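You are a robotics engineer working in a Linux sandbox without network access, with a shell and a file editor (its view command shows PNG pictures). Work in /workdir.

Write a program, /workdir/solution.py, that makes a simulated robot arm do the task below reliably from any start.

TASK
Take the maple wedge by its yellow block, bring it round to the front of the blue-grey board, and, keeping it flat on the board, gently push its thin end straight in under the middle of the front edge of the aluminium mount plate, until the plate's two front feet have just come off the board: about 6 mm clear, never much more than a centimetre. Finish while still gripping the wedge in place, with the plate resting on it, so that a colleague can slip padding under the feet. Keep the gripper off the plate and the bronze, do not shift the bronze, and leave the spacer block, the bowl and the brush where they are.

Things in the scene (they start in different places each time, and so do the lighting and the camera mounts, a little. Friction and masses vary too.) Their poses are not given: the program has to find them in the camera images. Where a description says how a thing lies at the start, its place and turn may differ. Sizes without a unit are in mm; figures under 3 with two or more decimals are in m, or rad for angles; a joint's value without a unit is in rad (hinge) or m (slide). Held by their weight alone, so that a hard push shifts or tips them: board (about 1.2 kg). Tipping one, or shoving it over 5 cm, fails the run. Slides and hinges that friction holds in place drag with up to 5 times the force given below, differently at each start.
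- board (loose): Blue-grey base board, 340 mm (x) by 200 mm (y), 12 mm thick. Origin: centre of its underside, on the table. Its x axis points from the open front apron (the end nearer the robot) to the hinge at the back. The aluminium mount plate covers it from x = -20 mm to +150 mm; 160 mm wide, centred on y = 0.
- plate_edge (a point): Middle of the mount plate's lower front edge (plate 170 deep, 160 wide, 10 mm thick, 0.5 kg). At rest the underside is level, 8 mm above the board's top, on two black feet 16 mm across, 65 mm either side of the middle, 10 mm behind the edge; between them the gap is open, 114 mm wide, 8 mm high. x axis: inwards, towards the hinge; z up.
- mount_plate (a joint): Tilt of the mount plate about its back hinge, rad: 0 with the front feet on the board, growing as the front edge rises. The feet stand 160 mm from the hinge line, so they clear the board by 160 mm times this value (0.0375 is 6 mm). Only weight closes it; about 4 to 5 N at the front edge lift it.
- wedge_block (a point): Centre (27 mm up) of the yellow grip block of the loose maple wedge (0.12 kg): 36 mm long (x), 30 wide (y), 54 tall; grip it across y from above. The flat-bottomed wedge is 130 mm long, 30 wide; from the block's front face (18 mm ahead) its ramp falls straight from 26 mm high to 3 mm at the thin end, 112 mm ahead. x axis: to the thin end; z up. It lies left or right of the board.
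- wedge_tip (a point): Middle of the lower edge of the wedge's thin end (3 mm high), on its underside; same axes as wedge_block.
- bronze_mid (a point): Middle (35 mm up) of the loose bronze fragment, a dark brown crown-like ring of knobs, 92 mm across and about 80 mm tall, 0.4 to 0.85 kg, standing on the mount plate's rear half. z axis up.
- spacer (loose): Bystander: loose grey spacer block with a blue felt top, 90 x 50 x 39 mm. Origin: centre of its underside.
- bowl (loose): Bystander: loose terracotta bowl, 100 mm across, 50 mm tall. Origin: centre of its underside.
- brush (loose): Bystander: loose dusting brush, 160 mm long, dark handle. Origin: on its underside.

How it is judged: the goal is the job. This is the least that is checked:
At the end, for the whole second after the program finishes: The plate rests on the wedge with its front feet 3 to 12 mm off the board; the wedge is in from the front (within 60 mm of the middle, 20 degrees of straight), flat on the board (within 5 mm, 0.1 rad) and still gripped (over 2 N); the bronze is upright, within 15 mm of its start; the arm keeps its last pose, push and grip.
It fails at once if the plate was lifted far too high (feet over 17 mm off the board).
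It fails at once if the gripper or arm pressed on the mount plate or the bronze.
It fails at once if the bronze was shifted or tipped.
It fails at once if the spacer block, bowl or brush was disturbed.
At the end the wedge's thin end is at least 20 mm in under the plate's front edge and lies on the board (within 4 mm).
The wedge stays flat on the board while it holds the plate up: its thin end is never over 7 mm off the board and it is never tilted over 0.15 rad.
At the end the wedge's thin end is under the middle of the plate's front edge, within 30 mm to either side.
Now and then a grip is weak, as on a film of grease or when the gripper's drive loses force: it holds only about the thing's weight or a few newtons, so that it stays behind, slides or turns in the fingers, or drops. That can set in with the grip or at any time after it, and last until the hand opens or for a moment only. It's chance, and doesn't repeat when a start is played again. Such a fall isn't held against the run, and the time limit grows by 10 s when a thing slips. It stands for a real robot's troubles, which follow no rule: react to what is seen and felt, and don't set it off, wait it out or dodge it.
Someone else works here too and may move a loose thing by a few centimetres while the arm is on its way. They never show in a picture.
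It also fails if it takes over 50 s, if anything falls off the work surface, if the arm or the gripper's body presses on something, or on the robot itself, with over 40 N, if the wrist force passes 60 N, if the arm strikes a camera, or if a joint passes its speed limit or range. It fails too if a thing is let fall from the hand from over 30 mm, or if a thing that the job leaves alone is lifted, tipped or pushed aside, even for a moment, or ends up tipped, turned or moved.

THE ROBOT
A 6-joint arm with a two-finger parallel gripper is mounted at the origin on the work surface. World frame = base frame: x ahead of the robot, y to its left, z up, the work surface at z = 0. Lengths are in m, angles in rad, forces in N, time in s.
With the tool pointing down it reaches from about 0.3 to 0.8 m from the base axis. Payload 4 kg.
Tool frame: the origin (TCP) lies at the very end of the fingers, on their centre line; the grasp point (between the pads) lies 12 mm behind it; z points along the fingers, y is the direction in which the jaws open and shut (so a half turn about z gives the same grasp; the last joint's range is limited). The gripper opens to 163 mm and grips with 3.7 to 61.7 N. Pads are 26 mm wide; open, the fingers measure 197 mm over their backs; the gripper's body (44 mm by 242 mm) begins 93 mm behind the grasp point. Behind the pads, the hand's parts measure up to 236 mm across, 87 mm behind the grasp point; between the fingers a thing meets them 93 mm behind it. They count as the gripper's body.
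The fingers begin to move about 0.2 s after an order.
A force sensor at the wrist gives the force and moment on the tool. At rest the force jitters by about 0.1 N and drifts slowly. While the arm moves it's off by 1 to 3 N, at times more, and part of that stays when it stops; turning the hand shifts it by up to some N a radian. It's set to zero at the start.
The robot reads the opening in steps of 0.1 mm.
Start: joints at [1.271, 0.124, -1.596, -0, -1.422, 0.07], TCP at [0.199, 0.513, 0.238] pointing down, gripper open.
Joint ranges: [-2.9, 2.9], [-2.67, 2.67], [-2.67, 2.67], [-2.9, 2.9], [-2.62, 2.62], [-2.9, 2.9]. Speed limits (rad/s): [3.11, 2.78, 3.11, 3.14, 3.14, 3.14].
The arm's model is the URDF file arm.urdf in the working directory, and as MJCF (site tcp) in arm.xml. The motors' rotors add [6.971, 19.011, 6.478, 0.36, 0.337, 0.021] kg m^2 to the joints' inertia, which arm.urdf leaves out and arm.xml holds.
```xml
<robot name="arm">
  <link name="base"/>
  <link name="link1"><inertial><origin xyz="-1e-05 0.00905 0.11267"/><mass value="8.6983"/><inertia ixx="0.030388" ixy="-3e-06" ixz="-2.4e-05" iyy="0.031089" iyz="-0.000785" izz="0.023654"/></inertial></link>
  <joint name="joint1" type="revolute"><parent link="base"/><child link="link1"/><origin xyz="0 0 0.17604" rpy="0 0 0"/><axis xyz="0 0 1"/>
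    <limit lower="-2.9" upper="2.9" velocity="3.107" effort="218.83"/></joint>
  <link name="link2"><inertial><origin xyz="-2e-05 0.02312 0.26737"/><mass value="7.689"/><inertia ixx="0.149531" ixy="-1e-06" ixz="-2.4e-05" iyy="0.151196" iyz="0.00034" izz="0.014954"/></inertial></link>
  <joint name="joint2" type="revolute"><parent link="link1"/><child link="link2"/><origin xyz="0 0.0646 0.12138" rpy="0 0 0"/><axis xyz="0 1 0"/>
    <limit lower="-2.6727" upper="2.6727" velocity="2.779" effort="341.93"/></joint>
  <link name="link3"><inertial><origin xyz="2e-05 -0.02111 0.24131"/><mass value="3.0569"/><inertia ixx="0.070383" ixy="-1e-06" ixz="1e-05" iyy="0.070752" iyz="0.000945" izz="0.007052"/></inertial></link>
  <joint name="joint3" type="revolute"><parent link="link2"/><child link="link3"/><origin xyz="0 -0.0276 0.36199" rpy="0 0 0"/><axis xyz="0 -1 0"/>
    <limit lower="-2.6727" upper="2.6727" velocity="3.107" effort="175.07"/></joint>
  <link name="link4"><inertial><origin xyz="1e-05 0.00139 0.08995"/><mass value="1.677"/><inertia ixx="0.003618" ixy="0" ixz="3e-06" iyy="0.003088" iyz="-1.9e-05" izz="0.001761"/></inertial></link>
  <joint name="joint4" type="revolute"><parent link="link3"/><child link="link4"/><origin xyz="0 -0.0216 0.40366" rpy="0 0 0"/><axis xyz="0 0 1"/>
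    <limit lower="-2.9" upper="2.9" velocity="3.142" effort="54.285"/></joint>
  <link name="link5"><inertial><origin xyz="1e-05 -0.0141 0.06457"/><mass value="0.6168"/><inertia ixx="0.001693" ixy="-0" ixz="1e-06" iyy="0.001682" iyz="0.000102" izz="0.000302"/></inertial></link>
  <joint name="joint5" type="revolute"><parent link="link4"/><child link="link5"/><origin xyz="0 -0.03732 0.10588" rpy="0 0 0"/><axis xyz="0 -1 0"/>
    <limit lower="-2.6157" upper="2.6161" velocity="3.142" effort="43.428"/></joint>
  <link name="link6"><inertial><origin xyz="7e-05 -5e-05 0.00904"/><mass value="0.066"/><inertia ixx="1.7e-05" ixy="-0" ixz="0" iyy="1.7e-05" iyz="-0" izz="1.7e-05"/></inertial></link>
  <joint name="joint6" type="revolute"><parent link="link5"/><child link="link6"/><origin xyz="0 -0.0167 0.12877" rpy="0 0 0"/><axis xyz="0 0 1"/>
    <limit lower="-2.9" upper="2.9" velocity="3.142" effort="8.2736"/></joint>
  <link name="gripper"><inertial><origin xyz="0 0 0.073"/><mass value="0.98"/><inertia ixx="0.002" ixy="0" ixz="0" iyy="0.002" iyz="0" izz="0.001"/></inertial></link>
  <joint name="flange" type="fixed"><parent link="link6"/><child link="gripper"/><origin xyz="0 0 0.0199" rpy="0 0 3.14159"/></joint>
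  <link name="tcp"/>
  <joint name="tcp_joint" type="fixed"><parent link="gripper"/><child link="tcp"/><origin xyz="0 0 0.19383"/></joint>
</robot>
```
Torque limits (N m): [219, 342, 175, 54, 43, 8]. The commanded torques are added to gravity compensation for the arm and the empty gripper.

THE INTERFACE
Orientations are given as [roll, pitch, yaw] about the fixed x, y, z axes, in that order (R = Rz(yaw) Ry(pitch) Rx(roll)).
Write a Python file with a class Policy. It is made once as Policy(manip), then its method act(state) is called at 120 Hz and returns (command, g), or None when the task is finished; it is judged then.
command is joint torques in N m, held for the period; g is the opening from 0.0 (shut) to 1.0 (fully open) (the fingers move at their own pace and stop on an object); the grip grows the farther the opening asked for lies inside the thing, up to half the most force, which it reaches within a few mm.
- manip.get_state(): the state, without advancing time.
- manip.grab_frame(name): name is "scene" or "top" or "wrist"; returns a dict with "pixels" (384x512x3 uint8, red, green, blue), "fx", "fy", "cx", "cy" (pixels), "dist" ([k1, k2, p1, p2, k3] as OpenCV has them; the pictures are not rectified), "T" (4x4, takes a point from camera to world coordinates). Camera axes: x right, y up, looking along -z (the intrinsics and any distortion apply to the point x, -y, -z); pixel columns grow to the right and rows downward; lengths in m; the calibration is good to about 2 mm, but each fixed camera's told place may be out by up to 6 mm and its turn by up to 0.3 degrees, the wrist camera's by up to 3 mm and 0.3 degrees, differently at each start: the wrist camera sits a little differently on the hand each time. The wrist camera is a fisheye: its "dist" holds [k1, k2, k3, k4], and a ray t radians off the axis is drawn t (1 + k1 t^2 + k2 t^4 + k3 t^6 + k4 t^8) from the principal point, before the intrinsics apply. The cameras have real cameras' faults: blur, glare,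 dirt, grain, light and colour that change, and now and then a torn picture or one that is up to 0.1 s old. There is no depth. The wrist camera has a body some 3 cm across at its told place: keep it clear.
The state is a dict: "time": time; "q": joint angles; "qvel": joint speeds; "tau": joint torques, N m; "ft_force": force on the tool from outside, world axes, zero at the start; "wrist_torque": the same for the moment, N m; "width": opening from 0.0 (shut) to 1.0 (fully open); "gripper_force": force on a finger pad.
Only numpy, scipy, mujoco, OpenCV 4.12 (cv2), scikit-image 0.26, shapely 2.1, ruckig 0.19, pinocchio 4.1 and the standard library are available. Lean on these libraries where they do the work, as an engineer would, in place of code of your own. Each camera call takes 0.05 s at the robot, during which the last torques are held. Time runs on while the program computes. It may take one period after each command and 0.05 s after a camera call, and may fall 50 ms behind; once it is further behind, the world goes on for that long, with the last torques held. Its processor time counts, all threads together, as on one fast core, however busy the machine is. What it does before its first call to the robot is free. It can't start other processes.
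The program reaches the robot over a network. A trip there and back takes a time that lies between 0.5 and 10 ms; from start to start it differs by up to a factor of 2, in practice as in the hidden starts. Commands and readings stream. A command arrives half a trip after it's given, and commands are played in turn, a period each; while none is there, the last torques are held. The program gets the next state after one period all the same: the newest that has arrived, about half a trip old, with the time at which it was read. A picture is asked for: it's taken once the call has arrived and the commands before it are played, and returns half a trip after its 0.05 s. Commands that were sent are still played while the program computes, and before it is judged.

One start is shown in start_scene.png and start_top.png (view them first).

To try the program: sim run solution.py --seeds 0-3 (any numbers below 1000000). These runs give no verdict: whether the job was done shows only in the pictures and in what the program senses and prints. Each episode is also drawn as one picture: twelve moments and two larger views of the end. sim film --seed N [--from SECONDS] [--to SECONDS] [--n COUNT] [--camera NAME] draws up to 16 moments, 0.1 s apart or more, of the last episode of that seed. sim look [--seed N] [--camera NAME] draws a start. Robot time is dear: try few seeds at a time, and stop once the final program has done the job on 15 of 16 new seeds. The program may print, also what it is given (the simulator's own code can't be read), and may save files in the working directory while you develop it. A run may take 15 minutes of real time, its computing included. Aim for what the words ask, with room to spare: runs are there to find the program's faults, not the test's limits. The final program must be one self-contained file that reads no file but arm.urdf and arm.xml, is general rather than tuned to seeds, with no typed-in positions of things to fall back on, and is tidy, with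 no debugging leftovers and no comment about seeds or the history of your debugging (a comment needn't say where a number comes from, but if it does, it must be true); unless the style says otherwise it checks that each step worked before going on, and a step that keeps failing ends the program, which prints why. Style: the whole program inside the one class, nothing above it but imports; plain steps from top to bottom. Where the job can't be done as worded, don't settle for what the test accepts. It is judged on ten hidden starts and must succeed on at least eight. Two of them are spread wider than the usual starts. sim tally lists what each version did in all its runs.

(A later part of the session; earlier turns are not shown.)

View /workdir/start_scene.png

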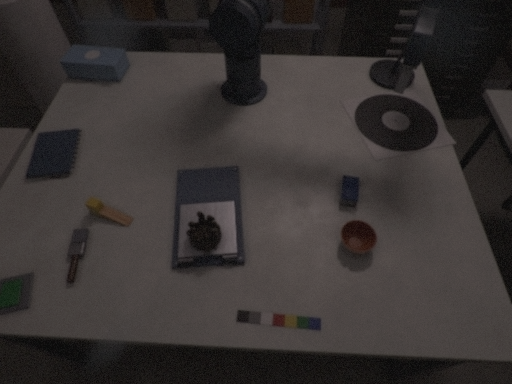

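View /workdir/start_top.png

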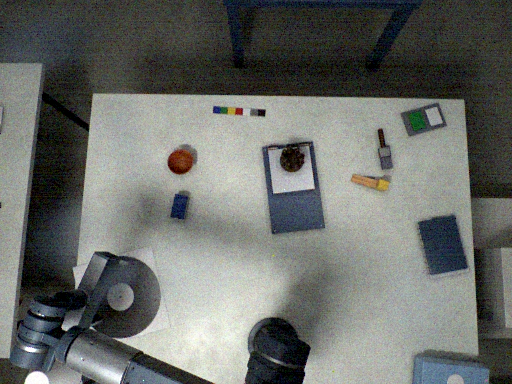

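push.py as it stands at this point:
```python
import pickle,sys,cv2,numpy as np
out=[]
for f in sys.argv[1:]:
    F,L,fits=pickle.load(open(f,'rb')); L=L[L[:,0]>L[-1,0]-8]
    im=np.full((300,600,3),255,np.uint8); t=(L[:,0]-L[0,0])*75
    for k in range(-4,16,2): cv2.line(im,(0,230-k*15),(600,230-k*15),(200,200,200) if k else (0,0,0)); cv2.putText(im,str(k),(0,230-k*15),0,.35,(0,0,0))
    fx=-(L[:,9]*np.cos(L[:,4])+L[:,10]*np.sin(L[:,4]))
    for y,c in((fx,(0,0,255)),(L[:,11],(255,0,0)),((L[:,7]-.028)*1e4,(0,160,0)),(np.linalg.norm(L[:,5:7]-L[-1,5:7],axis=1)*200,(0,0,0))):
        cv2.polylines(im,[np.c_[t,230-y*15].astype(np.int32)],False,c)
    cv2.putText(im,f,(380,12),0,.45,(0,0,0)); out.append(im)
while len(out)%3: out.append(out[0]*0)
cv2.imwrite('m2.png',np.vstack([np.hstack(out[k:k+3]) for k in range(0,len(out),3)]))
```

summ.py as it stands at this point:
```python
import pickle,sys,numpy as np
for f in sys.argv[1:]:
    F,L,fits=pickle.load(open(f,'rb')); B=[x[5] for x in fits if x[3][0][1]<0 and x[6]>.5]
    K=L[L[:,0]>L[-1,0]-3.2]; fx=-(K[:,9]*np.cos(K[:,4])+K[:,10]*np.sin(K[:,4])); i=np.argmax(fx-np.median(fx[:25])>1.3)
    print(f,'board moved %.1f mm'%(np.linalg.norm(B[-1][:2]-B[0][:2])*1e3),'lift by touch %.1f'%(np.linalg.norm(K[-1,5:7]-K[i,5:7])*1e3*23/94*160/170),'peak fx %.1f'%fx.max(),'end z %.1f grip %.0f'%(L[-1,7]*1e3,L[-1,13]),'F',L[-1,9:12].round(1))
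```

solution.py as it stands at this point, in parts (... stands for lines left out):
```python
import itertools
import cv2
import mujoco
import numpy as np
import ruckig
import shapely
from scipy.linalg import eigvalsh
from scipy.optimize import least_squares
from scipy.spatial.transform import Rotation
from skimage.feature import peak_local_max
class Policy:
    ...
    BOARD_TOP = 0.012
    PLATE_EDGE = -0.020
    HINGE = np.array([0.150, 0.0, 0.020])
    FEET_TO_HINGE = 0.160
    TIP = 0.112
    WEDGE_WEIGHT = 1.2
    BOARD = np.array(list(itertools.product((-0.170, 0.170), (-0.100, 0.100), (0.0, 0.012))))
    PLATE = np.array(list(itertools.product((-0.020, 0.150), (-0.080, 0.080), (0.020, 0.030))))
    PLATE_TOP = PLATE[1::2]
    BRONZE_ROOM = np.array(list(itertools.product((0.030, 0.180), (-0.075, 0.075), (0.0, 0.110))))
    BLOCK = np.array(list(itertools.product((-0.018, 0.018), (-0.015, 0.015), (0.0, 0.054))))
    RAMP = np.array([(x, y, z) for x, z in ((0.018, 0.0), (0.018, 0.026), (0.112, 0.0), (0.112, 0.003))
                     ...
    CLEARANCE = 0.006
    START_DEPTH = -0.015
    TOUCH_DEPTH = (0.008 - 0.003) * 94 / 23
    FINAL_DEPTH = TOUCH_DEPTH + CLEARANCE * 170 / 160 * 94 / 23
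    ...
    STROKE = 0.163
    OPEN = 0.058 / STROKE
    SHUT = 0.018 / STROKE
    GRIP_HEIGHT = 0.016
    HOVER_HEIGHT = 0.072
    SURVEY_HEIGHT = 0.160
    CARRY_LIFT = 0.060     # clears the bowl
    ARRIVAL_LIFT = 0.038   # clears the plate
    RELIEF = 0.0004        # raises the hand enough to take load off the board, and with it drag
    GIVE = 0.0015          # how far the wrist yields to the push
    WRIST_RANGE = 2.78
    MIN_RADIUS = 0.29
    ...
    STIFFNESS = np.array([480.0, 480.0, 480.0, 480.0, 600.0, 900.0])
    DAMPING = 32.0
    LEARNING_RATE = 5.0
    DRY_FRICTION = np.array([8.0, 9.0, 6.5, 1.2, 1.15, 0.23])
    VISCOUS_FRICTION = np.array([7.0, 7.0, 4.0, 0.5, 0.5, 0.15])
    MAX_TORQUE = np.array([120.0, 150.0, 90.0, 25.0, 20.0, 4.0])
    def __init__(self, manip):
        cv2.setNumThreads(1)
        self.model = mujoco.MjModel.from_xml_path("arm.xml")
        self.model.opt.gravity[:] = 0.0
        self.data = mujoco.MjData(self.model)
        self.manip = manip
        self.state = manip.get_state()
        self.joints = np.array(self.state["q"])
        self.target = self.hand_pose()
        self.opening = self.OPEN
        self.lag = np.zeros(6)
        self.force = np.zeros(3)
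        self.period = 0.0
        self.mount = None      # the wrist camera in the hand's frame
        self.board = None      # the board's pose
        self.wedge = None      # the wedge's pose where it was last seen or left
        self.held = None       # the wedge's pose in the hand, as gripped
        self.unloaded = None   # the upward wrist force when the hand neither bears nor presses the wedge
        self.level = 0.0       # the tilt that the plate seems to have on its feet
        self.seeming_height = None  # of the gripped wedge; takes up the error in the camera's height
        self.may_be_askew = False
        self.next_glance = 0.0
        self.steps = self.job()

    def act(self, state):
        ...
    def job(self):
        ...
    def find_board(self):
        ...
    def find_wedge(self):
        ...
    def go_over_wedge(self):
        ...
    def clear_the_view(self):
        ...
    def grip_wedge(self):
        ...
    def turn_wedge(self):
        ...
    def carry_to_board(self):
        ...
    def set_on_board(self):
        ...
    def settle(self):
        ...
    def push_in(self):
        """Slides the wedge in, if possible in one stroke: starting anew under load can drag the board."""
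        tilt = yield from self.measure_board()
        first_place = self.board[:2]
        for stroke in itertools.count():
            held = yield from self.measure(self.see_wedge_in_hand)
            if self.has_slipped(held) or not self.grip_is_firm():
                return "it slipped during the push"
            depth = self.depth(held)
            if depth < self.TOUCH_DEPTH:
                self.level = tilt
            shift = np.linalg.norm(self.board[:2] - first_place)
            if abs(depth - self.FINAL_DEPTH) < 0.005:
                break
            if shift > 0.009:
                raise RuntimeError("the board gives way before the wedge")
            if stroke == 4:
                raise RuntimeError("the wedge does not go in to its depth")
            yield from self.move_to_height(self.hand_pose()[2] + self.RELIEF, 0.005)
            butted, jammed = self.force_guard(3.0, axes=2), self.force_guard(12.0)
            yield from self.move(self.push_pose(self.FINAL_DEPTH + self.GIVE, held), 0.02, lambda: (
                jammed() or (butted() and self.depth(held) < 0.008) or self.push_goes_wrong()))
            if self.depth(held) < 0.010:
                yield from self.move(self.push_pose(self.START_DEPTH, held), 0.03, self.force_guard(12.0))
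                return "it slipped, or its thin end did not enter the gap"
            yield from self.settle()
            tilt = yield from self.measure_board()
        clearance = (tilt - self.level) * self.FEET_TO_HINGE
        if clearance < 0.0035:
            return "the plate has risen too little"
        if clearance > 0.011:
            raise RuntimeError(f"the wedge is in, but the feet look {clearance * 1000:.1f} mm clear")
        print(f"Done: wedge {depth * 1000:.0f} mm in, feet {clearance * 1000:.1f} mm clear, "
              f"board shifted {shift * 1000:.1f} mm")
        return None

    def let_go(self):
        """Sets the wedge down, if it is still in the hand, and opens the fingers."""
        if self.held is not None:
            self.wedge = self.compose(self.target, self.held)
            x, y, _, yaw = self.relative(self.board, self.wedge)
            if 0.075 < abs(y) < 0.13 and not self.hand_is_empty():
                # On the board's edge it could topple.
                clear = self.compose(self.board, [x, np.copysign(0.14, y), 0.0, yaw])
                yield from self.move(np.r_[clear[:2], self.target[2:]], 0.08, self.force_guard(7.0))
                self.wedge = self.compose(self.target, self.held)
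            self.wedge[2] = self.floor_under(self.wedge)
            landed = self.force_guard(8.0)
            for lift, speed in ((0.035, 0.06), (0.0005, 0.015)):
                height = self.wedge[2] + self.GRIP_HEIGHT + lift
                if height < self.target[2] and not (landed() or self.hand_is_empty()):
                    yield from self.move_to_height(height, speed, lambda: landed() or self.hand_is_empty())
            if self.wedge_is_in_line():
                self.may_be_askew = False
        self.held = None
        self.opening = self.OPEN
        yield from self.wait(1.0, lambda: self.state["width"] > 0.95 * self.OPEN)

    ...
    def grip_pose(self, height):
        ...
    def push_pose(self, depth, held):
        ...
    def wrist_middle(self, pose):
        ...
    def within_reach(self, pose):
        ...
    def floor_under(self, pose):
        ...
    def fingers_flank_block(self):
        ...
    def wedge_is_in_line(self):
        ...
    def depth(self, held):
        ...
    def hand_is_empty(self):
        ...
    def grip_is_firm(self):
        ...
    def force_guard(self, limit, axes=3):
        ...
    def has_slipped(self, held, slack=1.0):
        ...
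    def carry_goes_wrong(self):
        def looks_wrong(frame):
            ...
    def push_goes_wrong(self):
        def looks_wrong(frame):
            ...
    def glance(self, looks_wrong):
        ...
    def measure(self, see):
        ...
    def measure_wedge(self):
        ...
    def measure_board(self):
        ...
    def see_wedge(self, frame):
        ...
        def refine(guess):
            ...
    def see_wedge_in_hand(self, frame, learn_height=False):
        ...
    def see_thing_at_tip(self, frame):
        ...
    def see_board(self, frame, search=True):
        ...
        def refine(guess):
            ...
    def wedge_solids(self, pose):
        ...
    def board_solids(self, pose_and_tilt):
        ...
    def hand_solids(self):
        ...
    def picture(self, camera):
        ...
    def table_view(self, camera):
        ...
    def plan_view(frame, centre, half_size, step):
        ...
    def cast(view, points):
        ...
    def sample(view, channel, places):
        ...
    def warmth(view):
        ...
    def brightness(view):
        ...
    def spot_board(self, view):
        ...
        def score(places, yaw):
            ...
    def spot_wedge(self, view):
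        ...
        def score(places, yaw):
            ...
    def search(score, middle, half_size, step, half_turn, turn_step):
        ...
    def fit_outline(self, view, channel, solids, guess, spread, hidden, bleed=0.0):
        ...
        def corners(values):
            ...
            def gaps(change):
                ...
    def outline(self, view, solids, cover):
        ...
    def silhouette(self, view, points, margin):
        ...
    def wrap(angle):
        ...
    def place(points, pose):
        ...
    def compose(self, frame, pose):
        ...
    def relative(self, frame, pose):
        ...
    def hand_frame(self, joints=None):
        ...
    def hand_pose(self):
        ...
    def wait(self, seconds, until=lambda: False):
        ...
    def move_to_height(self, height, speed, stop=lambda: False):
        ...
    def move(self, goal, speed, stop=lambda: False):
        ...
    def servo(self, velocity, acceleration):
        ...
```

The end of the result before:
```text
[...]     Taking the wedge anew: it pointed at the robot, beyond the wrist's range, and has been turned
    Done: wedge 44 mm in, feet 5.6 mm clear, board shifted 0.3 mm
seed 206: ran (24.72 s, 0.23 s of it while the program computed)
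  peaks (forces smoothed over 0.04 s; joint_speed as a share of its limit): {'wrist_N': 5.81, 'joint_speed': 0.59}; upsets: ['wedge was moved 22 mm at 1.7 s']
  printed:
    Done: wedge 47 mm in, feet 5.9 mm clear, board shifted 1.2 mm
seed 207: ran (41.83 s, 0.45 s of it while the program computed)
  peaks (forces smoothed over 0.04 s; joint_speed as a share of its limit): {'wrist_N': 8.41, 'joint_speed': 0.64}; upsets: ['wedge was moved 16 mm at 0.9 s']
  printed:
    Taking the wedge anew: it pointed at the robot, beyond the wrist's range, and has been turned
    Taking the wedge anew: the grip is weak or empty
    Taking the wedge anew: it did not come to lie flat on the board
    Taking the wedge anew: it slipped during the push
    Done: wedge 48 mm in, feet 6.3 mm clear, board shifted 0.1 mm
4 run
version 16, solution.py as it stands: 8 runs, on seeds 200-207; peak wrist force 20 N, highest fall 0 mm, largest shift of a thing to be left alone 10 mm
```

```bash
cd /workdir; cat > diff.sh <<'X'
for s in "$@"; do p=$(sim film --seed $s --n 2 --camera top | grep -o '/workdir/pics/[^ ]*png'); cp $p d/se_$s.png; done
python - "$@" <<'E'
import cv2,numpy as np,sys
o=[]
for s in sys.argv[1:]:
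    I=cv2.imread(f'd/se_{s}.png').astype(int); d=np.clip(128+2*(I[:,600:]-I[:,:600]),0,255).astype(np.uint8)[110:340,120:540].copy(); cv2.putText(d,str(s),(2,15),0,.5,(0,255,255)); o.append(d)
while len(o)%4: o.append(o[0]*0)
cv2.imwrite('m2.png',np.vstack([np.hstack(o[k:k+4]) for k in range(0,len(o),4)]))
E
X
bash diff.sh $(seq 200 207)
```

View /workdir/m2.png

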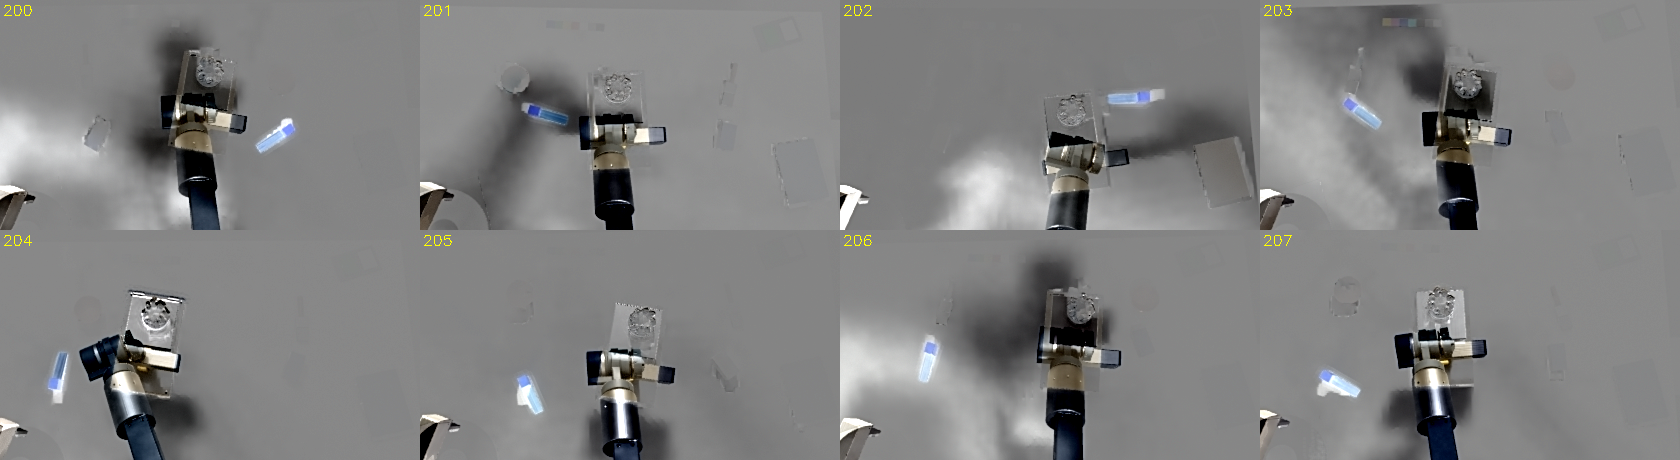

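```bash
cd /workdir; p=$(sim film --seed 204 --from 24.5 --to 32 --n 16 --camera wrist | grep -o '/workdir/pics/[^ ]*png'); cp $p m.png; for r in "20 27.5" "26 29.75"; do set -- $r; p=$(sim film --seed 204 --from $1 --to $2 --n 16 --camera scene | grep -o '/workdir/pics/[^ ]*png'); cp $p d/s_$1.png; done; python - <<'E'
import cv2,numpy as np
I=cv2.imread('m.png'); T=[I[r*225:(r+1)*225,k*300:(k+1)*300] for r in range(4) for k in range(4)]
T=[cv2.resize(t[50:145,110:190],None,fx=2.7,fy=2.7,interpolation=cv2.INTER_CUBIC) for t in T]
for i,t in enumerate(T): cv2.putText(t,'%.1f'%(24.5+i*.5),(2,15),0,.5,(0,0,255))
cv2.imwrite('m.png',np.vstack([np.hstack(T[:8]),np.hstack(T[8:])]))
E
cat solution.py wrap.py > dev.py; sim run dev.py --seeds 204 | tee o.txt; f=$(grep -o 'd/run.*pkl' o.txt); python push.py $f; python summ.py $f; python show_n.py 2>/dev/null; python -c "
import pickle,numpy as np;np.set_printoptions(precision=1,suppress=True)
F,L,f=pickle.load(open('$f','rb'))
for x in f[-44:]: print(round(x[0],2),x[5]*1000,round(x[6],2))"
```

View /workdir/m.png

View /workdir/m2.png

```text
seed 204: ran (21.75 s, 0.1 s of it while the program computed)
  peaks (forces smoothed over 0.04 s; joint_speed as a share of its limit): {'wrist_N': 5.34, 'joint_speed': 0.3}
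  printed:
    Done: wedge 47 mm in, feet 5.9 mm clear, board shifted 0.4 mm
    log d/run_19030073.pkl t 20.4
seed 204 drawn, picture: /workdir/pics/film_49_204.png
1 run
d/run_19030073.pkl board moved 0.5 mm lift by touch 5.9 peak fx 4.1 end z 27.9 grip 31 F [-2.   0.6  5. ]
12.03 [  1.3   0.3 -18.   -3. ] 0.98
12.12 [  1.4   0.4 -17.9  -3.5] 0.98
12.68 [  1.2   0.5 -18.   -4.5] 0.98
12.94 [  1.2   0.4 -18.   -3.9] 0.98
13.19 [  0.6   0.5 -18.8  -6.9] 0.98
13.43 [  0.5   0.6 -18.9  -8.3] 0.98
13.68 [  0.4   0.5 -18.9  -5.7] 0.98
13.94 [  0.4   0.4 -18.9  -3.4] 0.98
15.29 [ 572.5  157.5   -3.6 -162.7   19.3] 0.93
15.38 [ 572.4  157.5   -3.7 -162.2   19.9] 0.93
15.62 [  0.3   0.3 -19.   -2.4] 0.98
15.72 [  0.3   0.4 -19.   -2.7] 0.98
16.09 [ 572.4  157.5   -3.7 -162.9   19.8] 0.93
16.09 [  0.3   0.2 -18.9  -0.9] 0.98
16.33 [ 572.6  157.5   -3.7 -162.1   18.9] 0.93
16.33 [  0.7   0.3 -18.4  -0.9] 0.98
16.58 [ 572.7  157.4   -3.7 -163.3   17.9] 0.91
16.58 [  1.1   0.3 -18.1  -0.7] 0.98
16.84 [ 572.6  157.4   -3.6 -162.8   17.9] 0.9
16.84 [  0.4   0.3 -19.   -2.7] 0.98
17.09 [ 572.6  157.4   -3.7 -162.    18.6] 0.88
17.09 [  1.1   0.4 -18.   -2.2] 0.96
17.33 [ 572.7  157.4   -3.7 -162.8   17.9] 0.9
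17.33 [  1.3   0.4 -18.   -3.5] 0.96
17.58 [ 572.7  157.4   -3.7 -162.5   18.5] 0.88
17.58 [  1.3   0.4 -18.   -3.5] 0.96
17.84 [ 572.7  157.4   -3.7 -162.2   17.9] 0.87
17.84 [  1.3   0.5 -18.   -5.5] 0.96
18.09 [ 572.7  157.3   -3.6 -163.2   18.3] 0.9
18.09 [  1.3   0.5 -18.   -4.9] 0.96
18.33 [ 572.6  157.3   -3.7 -163.5   21.8] 0.99
18.33 [  0.4   0.4 -18.   -3.8] 0.96
18.58 [ 572.8  157.3   -3.8 -162.5   30.6] 0.99
18.58 [ -0.3   0.3 -18.    0.9] 0.96
18.84 [ 572.8  157.3   -3.9 -163.    39.7] 0.99
18.84 [ -0.3  -0.  -18.    6.9] 0.96
19.09 [ 572.7  157.3   -4.  -163.1   47.5] 0.99
19.09 [ -0.3   0.1 -18.    4.9] 0.96
19.33 [ 572.7  157.2   -3.8 -162.5   53.7] 0.99
19.33 [ -0.3  -0.1 -18.    9.5] 0.96
19.97 [ 572.7  157.2   -3.8 -162.8   56. ] 0.99
20.07 [ 572.7  157.2   -3.9 -162.5   57. ] 0.99
20.32 [ -0.3   0.1 -18.    6. ] 0.96
20.41 [ -0.3   0.1 -18.    6. ] 0.96
```

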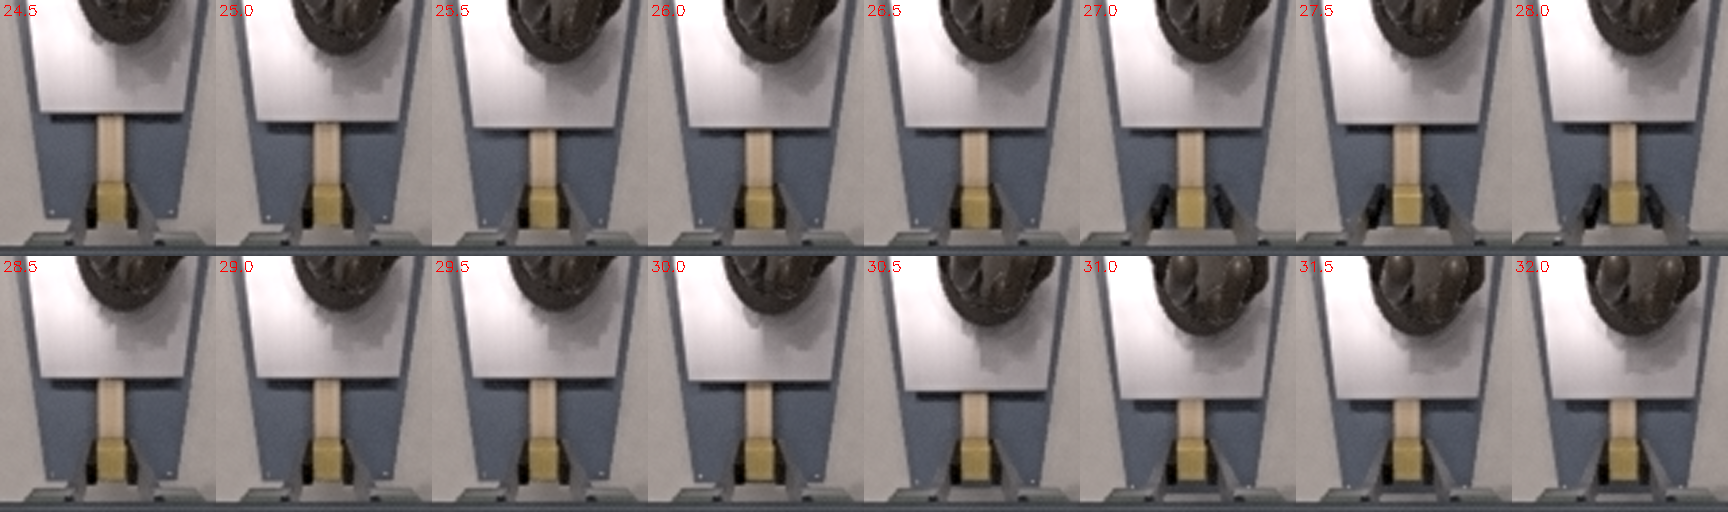

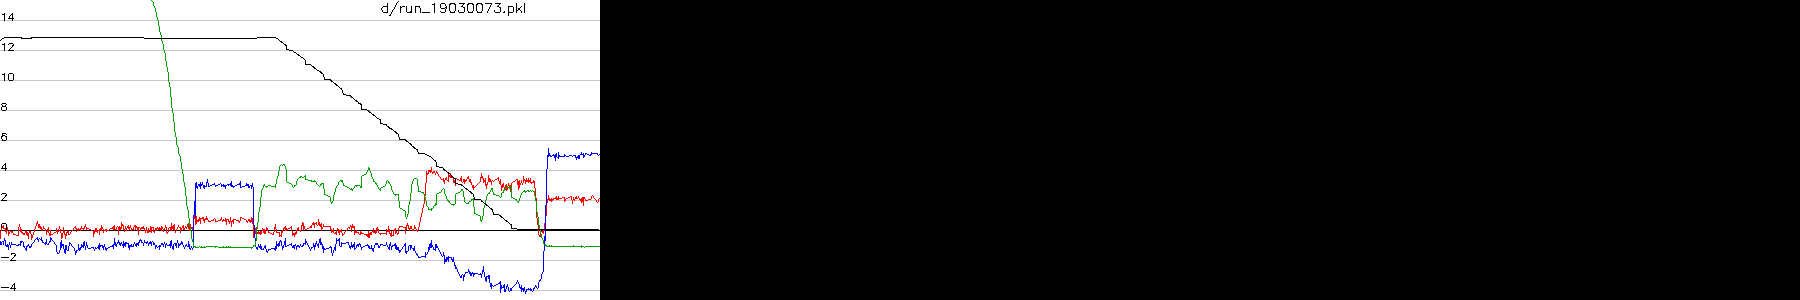

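```bash
cd /workdir; ls pics/*_204.png; python - <<'E'
import cv2,numpy as np,glob
f=sorted(glob.glob('pics/film_*_204.png'))[0]
def tiles(p,n): I=cv2.imread(p); return [I[r*225:(r+1)*225,k*300:(k+1)*300] for r in range(n) for k in range(4)]
T=tiles(f,3)
cv2.imwrite('m.png',np.vstack([np.hstack([cv2.resize(np.vstack([t[:14,:130],t[60:175,120:250]]),None,fx=3,fy=3,interpolation=cv2.INTER_CUBIC) for t in T[k:k+4]]) for k in (0,4,8)]))
g=cv2.GaussianBlur(T[0][...,2],(0,0),3)[100:180,110:210]; y,x=np.unravel_index(g.argmin(),g.shape); y+=100;x+=110; print(x,y)
c=lambda t:t[y-2:y+24,x-22:x+22,2].astype(np.float32)
for n,TT in((f,T),('20+.5',tiles('d/s_20.png',4))):
    print(n,[cv2.findTransformECC(c(T[0]),c(t),np.eye(2,3,dtype=np.float32),cv2.MOTION_TRANSLATION)[1][:,2].astype(float).round(1).tolist() for t in TT])
E
```

View /workdir/m.png

```text
pics/film_48_204.png
pics/film_49_204.png
pics/part_20_204.png
pics/part_24_204.png
pics/part_25_204.png
pics/part_26_204.png
161 129
pics/film_48_204.png [[0.0, 0.0], [-0.0, -0.0], [-0.0, -0.0], [-0.0, -0.0], [-0.0, -0.0], [-0.0, -0.0], [0.0, -0.0], [0.0, -0.0], [0.0, -0.0], [-0.2, 1.1], [-0.3, 1.0], [-0.3, 1.0]]
20+.5 [[-0.0, 0.0], [-0.0, -0.0], [-0.0, -0.0], [-0.0, 0.0], [-0.0, 0.0], [-0.0, 0.0], [-0.0, 0.0], [0.0, 0.0], [0.0, 0.0], [0.0, 0.0], [0.0, 0.0], [-0.1, 0.6], [-0.2, 1.1], [-0.2, 1.1], [-0.2, 1.1], [-0.3, 1.1]]
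```

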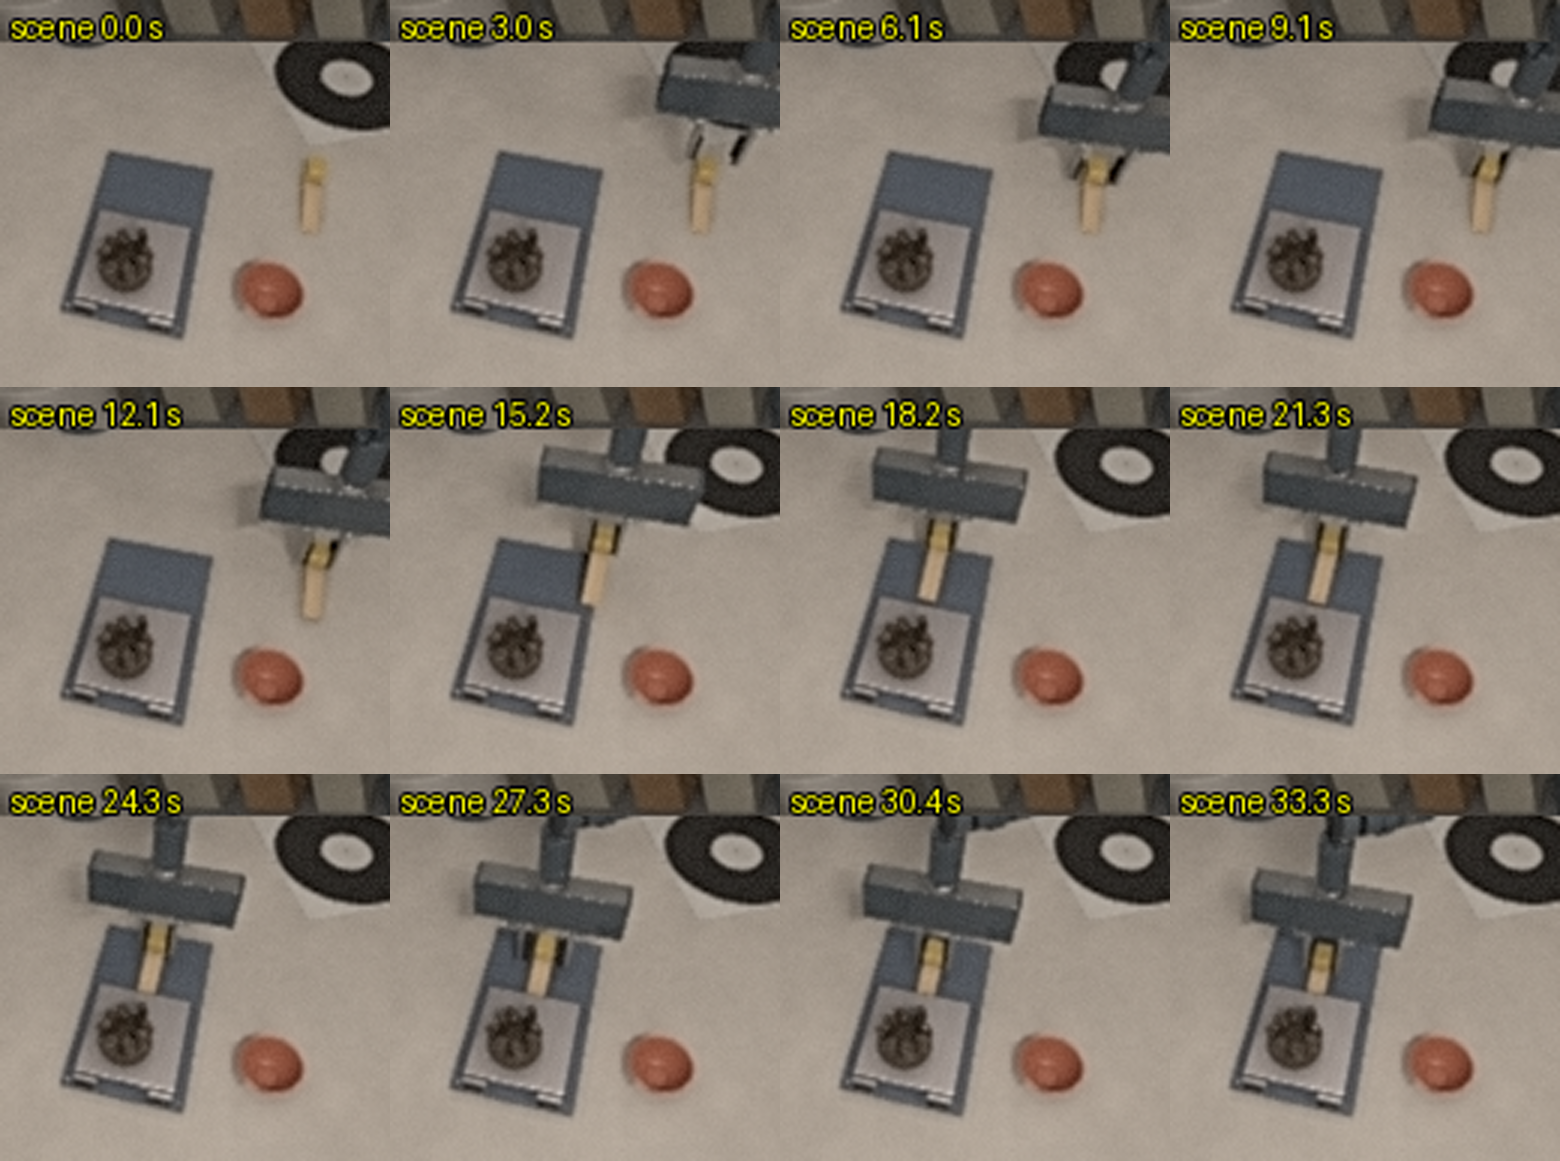

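```bash
cd /workdir; python - <<'E'
s=open('solution.py').read()
def rep(a,b):
    global s
    assert s.count(a)==1,a
    s=s.replace(a,b)
rep("        first_place = self.board[:2]\n","        if self.board_at_first is None:\n            self.board_at_first = self.board\n")
rep("self.board[:2] - first_place","self.board[:2] - self.board_at_first[:2]")
rep("if shift > 0.009:","if shift > 0.010:")
rep("        self.may_be_askew = False\n        self.next","        self.board_at_first = None  # the board's pose before the first push\n        self.may_be_askew = False\n        self.next")
open('solution.py','w').write(s)
E
for r in 300-303 304-307; do sim run solution.py --seeds $r | grep -v drawn; sim tally | tail -n 1; done
```

```text
seed 300: ran (27.15 s, 0.14 s of it while the program computed)
  peaks (forces smoothed over 0.04 s; joint_speed as a share of its limit): {'wrist_N': 6.43, 'joint_speed': 0.63}; upsets: ['wedge was moved 15 mm at 2.6 s']
  printed:
    Done: wedge 46 mm in, feet 5.4 mm clear, board shifted 0.6 mm
seed 301: ran (33.85 s, 0.33 s of it while the program computed)
  peaks (forces smoothed over 0.04 s; joint_speed as a share of its limit): {'wrist_N': 7.26, 'joint_speed': 0.58}; upsets: ['wedge was moved 23 mm at 2.9 s']
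  printed:
    Taking the wedge anew: it slipped or met something on the way
    Taking the wedge anew: it may have been picked up askew after its slip
    Done: wedge 48 mm in, feet 6.8 mm clear, board shifted 0.5 mm
seed 302: ran (23.46 s, 0.34 s of it while the program computed)
  peaks (forces smoothed over 0.04 s; joint_speed as a share of its limit): {'wrist_N': 6.24, 'joint_speed': 0.57}; upsets: ['wedge was moved 35 mm at 1.5 s']
  printed:
    Done: wedge 46 mm in, feet 6.3 mm clear, board shifted 0.2 mm
seed 303: ran (23.22 s, 0.17 s of it while the program computed)
  peaks (forces smoothed over 0.04 s; joint_speed as a share of its limit): {'wrist_N': 5.02, 'joint_speed': 0.57}
  printed:
    Done: wedge 45 mm in, feet 6.7 mm clear, board shifted 0.1 mm
4 run
version 18, solution.py as it stands: 4 runs, on seeds 300-303; peak wrist force 7 N, highest fall 5 mm, largest shift of a thing to be left alone 6 mm
seed 304: ran (34.9 s, 0.08 s of it while the program computed)
  peaks (forces smoothed over 0.04 s; joint_speed as a share of its limit): {'wrist_N': 6.4, 'joint_speed': 0.64}
  printed:
    Taking the wedge anew: it pointed at the robot, beyond the wrist's range, and has been turned
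    Done: wedge 48 mm in, feet 6.2 mm clear, board shifted 0.5 mm
seed 305: ran (23.75 s, 0.36 s of it while the program computed)
  peaks (forces smoothed over 0.04 s; joint_speed as a share of its limit): {'wrist_N': 7.07, 'joint_speed': 0.57}; upsets: ['wedge was moved 32 mm at 2.2 s']
  printed:
    Done: wedge 47 mm in, feet 5.8 mm clear, board shifted 0.3 mm
seed 306: ran (22.89 s, 0.51 s of it while the program computed)
  peaks (forces smoothed over 0.04 s; joint_speed as a share of its limit): {'wrist_N': 5.89, 'joint_speed': 0.58}; upsets: ['wedge was moved 31 mm at 1.1 s']
  printed:
    Done: wedge 48 mm in, feet 6.4 mm clear, board shifted 0.6 mm
seed 307: ran (24.23 s, 0.25 s of it while the program computed)
  peaks (forces smoothed over 0.04 s; joint_speed as a share of its limit): {'wrist_N': 5.68, 'joint_speed': 0.57}
  printed:
    Done: wedge 48 mm in, feet 10.3 mm clear, board shifted 1.3 mm
4 run
version 18, solution.py as it stands: 8 runs, on seeds 300-307; peak wrist force 7 N, highest fall 5 mm, largest shift of a thing to be left alone 6 mm
```

```bash
cd /workdir; for r in 308-311 312-315; do sim run solution.py --seeds $r | grep -v drawn; sim tally | tail -n 1; done; bash diff.sh $(seq 300 315); python -c "
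import cv2,glob,numpy as np
o=[]
for s in range(300,316):
    I=cv2.imread(glob.glob(f'pics/film_*_{s}.png')[0])[675:975,190:410].copy(); cv2.putText(I,str(s),(2,15),0,.5,(0,0,255)); o.append(I)
cv2.imwrite('m.png',np.vstack([np.hstack(o[:8]),np.hstack(o[8:])]))"
```

View /workdir/m.png

View /workdir/m2.png

```text
seed 308: ran (24.08 s, 0.33 s of it while the program computed)
  peaks (forces smoothed over 0.04 s; joint_speed as a share of its limit): {'wrist_N': 8.85, 'joint_speed': 0.57}; upsets: ['wedge was moved 21 mm at 2.1 s']
  printed:
    Done: wedge 47 mm in, feet 6.6 mm clear, board shifted 0.5 mm
seed 309: ran (25.44 s, 0.11 s of it while the program computed)
  peaks (forces smoothed over 0.04 s; joint_speed as a share of its limit): {'wrist_N': 7.21, 'joint_speed': 0.57}
  printed:
    Done: wedge 45 mm in, feet 5.3 mm clear, board shifted 0.9 mm
seed 310: ran (23.41 s, 0.12 s of it while the program computed)
  peaks (forces smoothed over 0.04 s; joint_speed as a share of its limit): {'wrist_N': 5.92, 'joint_speed': 0.57}
  printed:
    Done: wedge 46 mm in, feet 5.7 mm clear, board shifted 0.6 mm
seed 311: ran (24.13 s, 0.12 s of it while the program computed)
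  peaks (forces smoothed over 0.04 s; joint_speed as a share of its limit): {'wrist_N': 5.58, 'joint_speed': 0.61}
  printed:
    Done: wedge 47 mm in, feet 6.9 mm clear, board shifted 0.6 mm
4 run
version 18, solution.py as it stands: 12 runs, on seeds 300-311; peak wrist force 9 N, highest fall 5 mm, largest shift of a thing to be left alone 6 mm
seed 312: ran (24.51 s, 0.31 s of it while the program computed)
  peaks (forces smoothed over 0.04 s; joint_speed as a share of its limit): {'wrist_N': 4.98, 'joint_speed': 0.56}; upsets: ['wedge was moved 31 mm at 2.3 s']
  printed:
    Done: wedge 46 mm in, feet 5.9 mm clear, board shifted 0.6 mm
seed 313: ran (26.14 s, 0.32 s of it while the program computed)
  peaks (forces smoothed over 0.04 s; joint_speed as a share of its limit): {'wrist_N': 5.8, 'joint_speed': 0.57}; upsets: ['wedge was moved 16 mm at 3.0 s']
  printed:
    Done: wedge 47 mm in, feet 6.3 mm clear, board shifted 0.1 mm
seed 314: ran (24.01 s, 0.42 s of it while the program computed)
  peaks (forces smoothed over 0.04 s; joint_speed as a share of its limit): {'wrist_N': 6.46, 'joint_speed': 0.58}; upsets: ['wedge was moved 18 mm at 2.6 s']
  printed:
    Done: wedge 47 mm in, feet 6.2 mm clear, board shifted 0.7 mm
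seed 315: ran (25.32 s, 0.13 s of it while the program computed)
  peaks (forces smoothed over 0.04 s; joint_speed as a share of its limit): {'wrist_N': 6.7, 'joint_speed': 0.58}
  printed:
    Done: wedge 47 mm in, feet 8.7 mm clear, board shifted 0.5 mm
4 run
version 18, solution.py as it stands: 16 runs, on seeds 300-315; peak wrist force 9 N, highest fall 5 mm, largest shift of a thing to be left alone 6 mm
```

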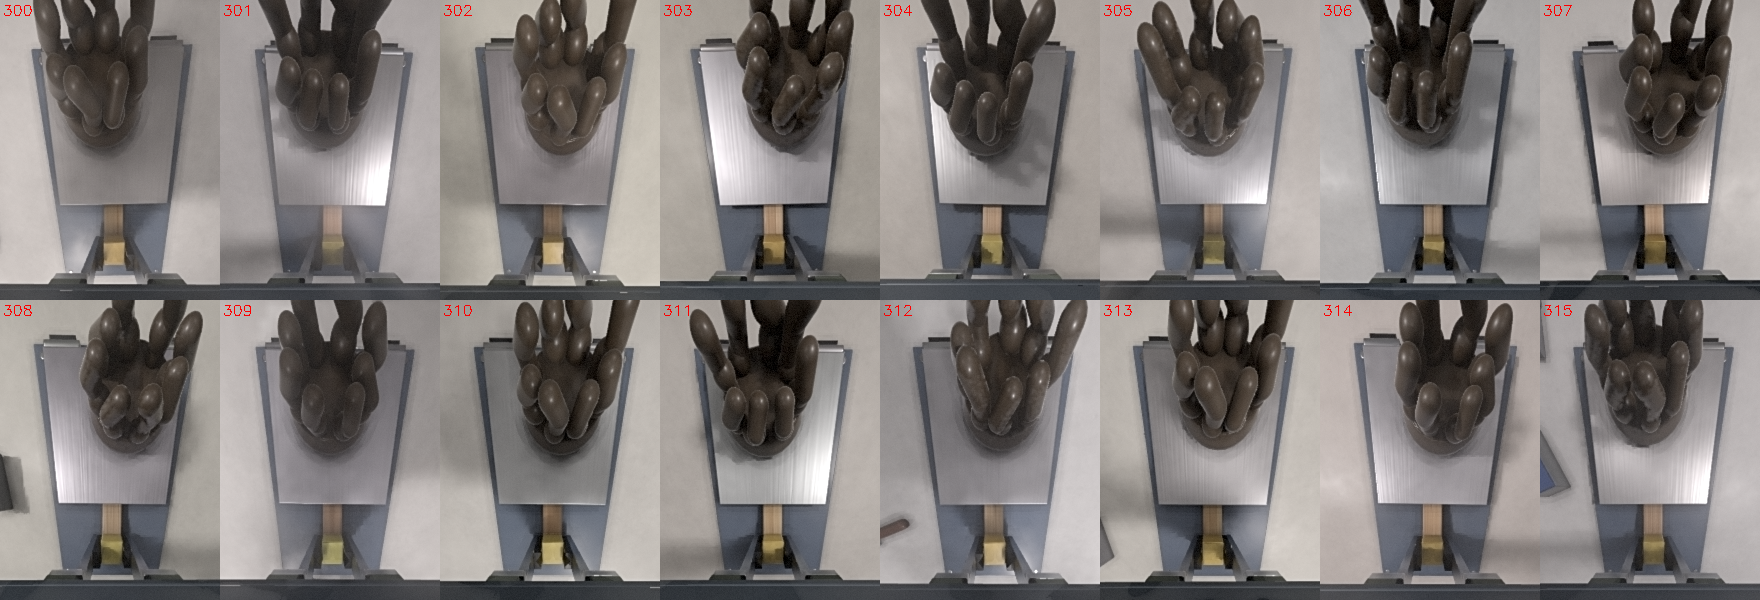

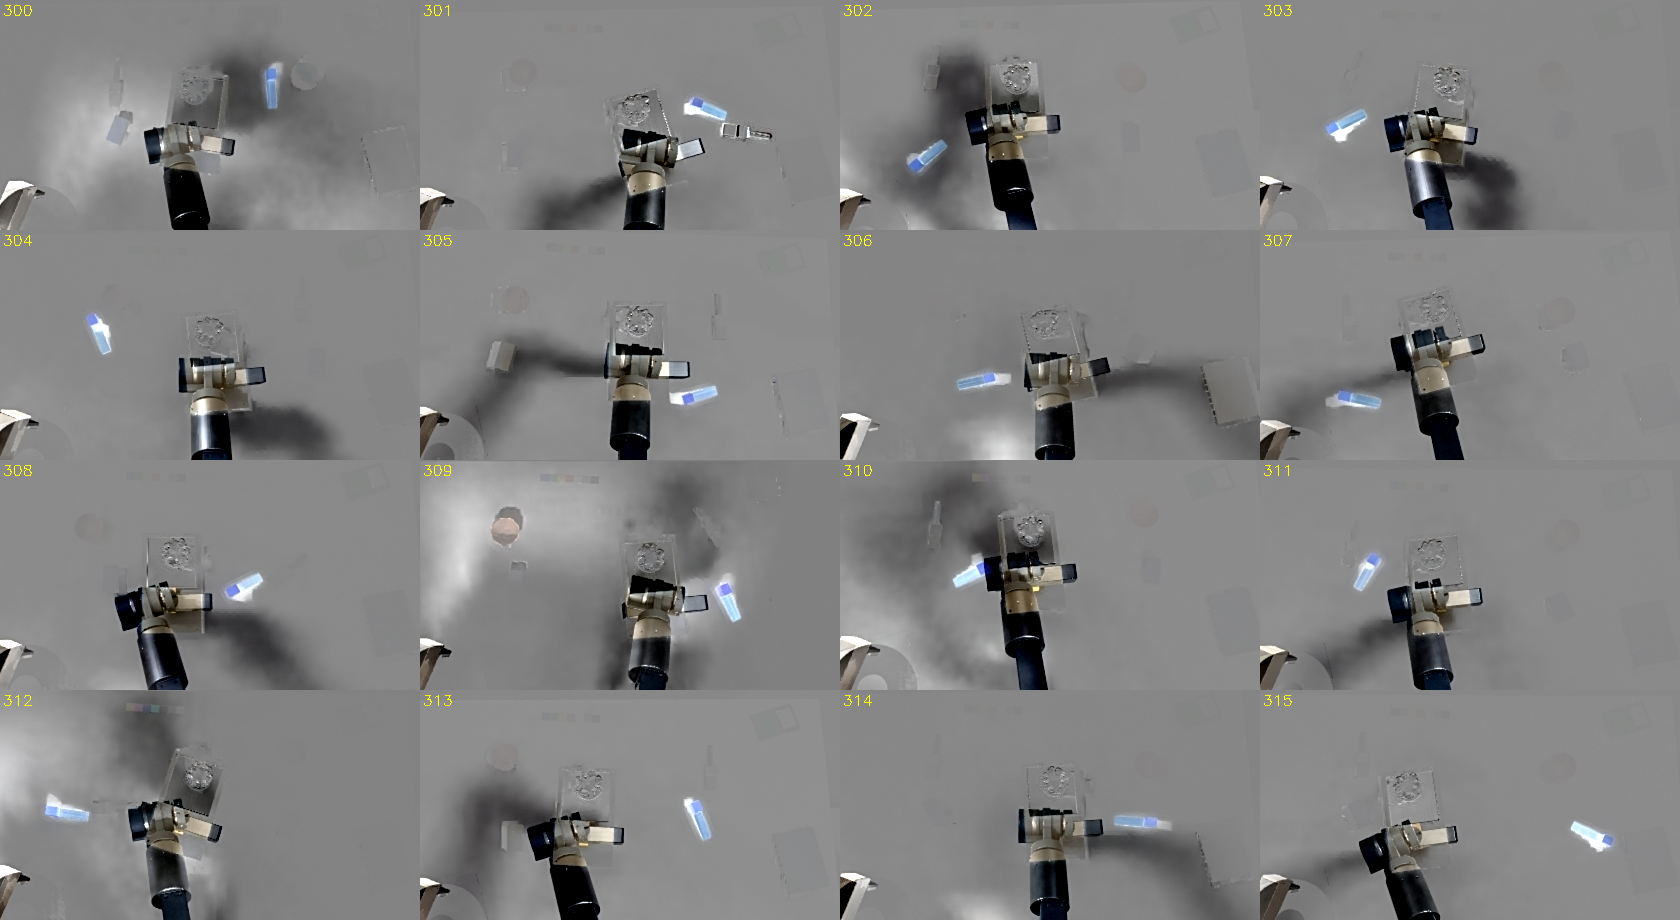

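```bash
cd /workdir; p=$(sim film --seed 301 --from 8.5 --to 16 --n 16 --camera wrist | grep -o '/workdir/pics/[^ ]*png'); cp $p m.png; mkdir -p devtools; mv dev*.py wrap.py inj.py probe.py off1.py show.py push.py replay.py summ.py t.py diff.sh o.txt devtools/; rm -f d/run_*.pkl; sim tally | tail -n 1
```

View /workdir/m.png

```text
version 18, solution.py as it stands: 16 runs, on seeds 300-315; peak wrist force 9 N, highest fall 5 mm, largest shift of a thing to be left alone 6 mm
```

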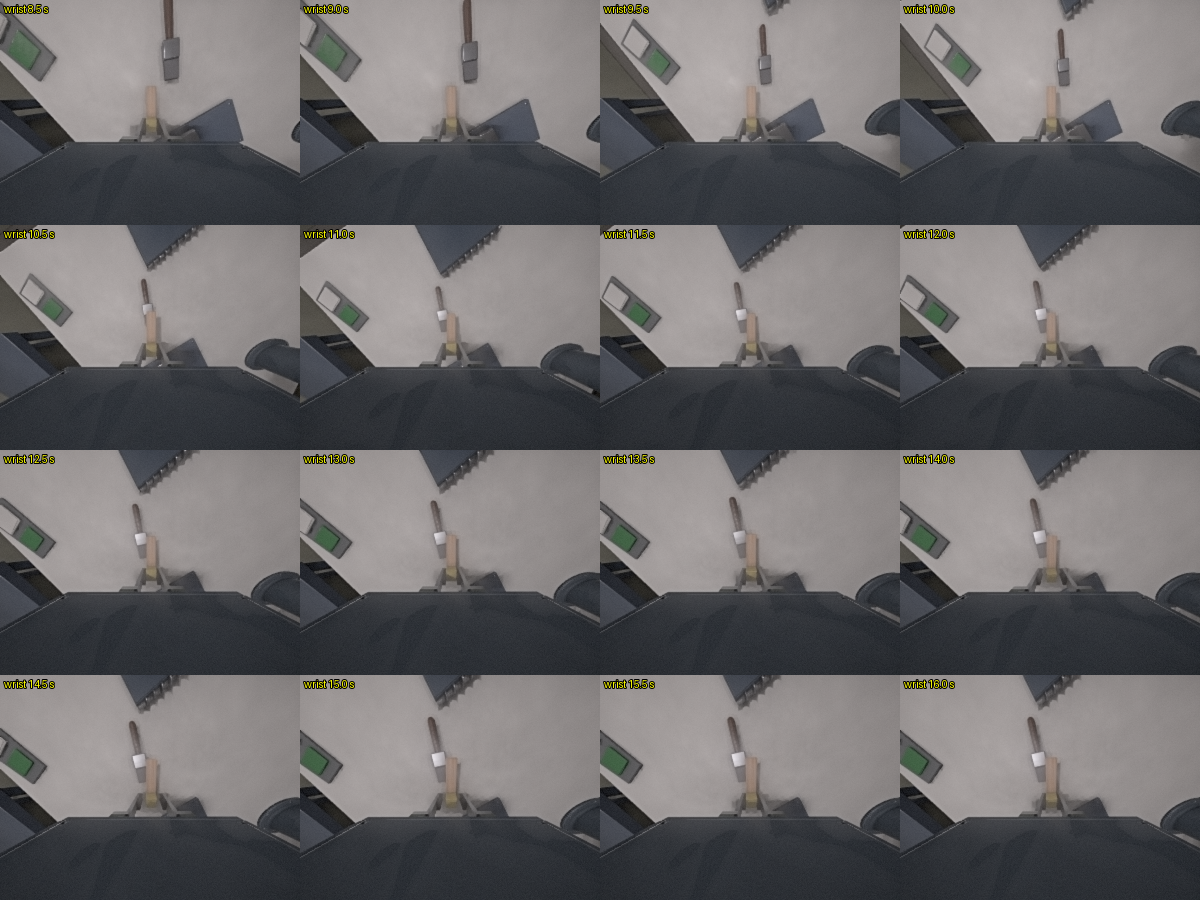

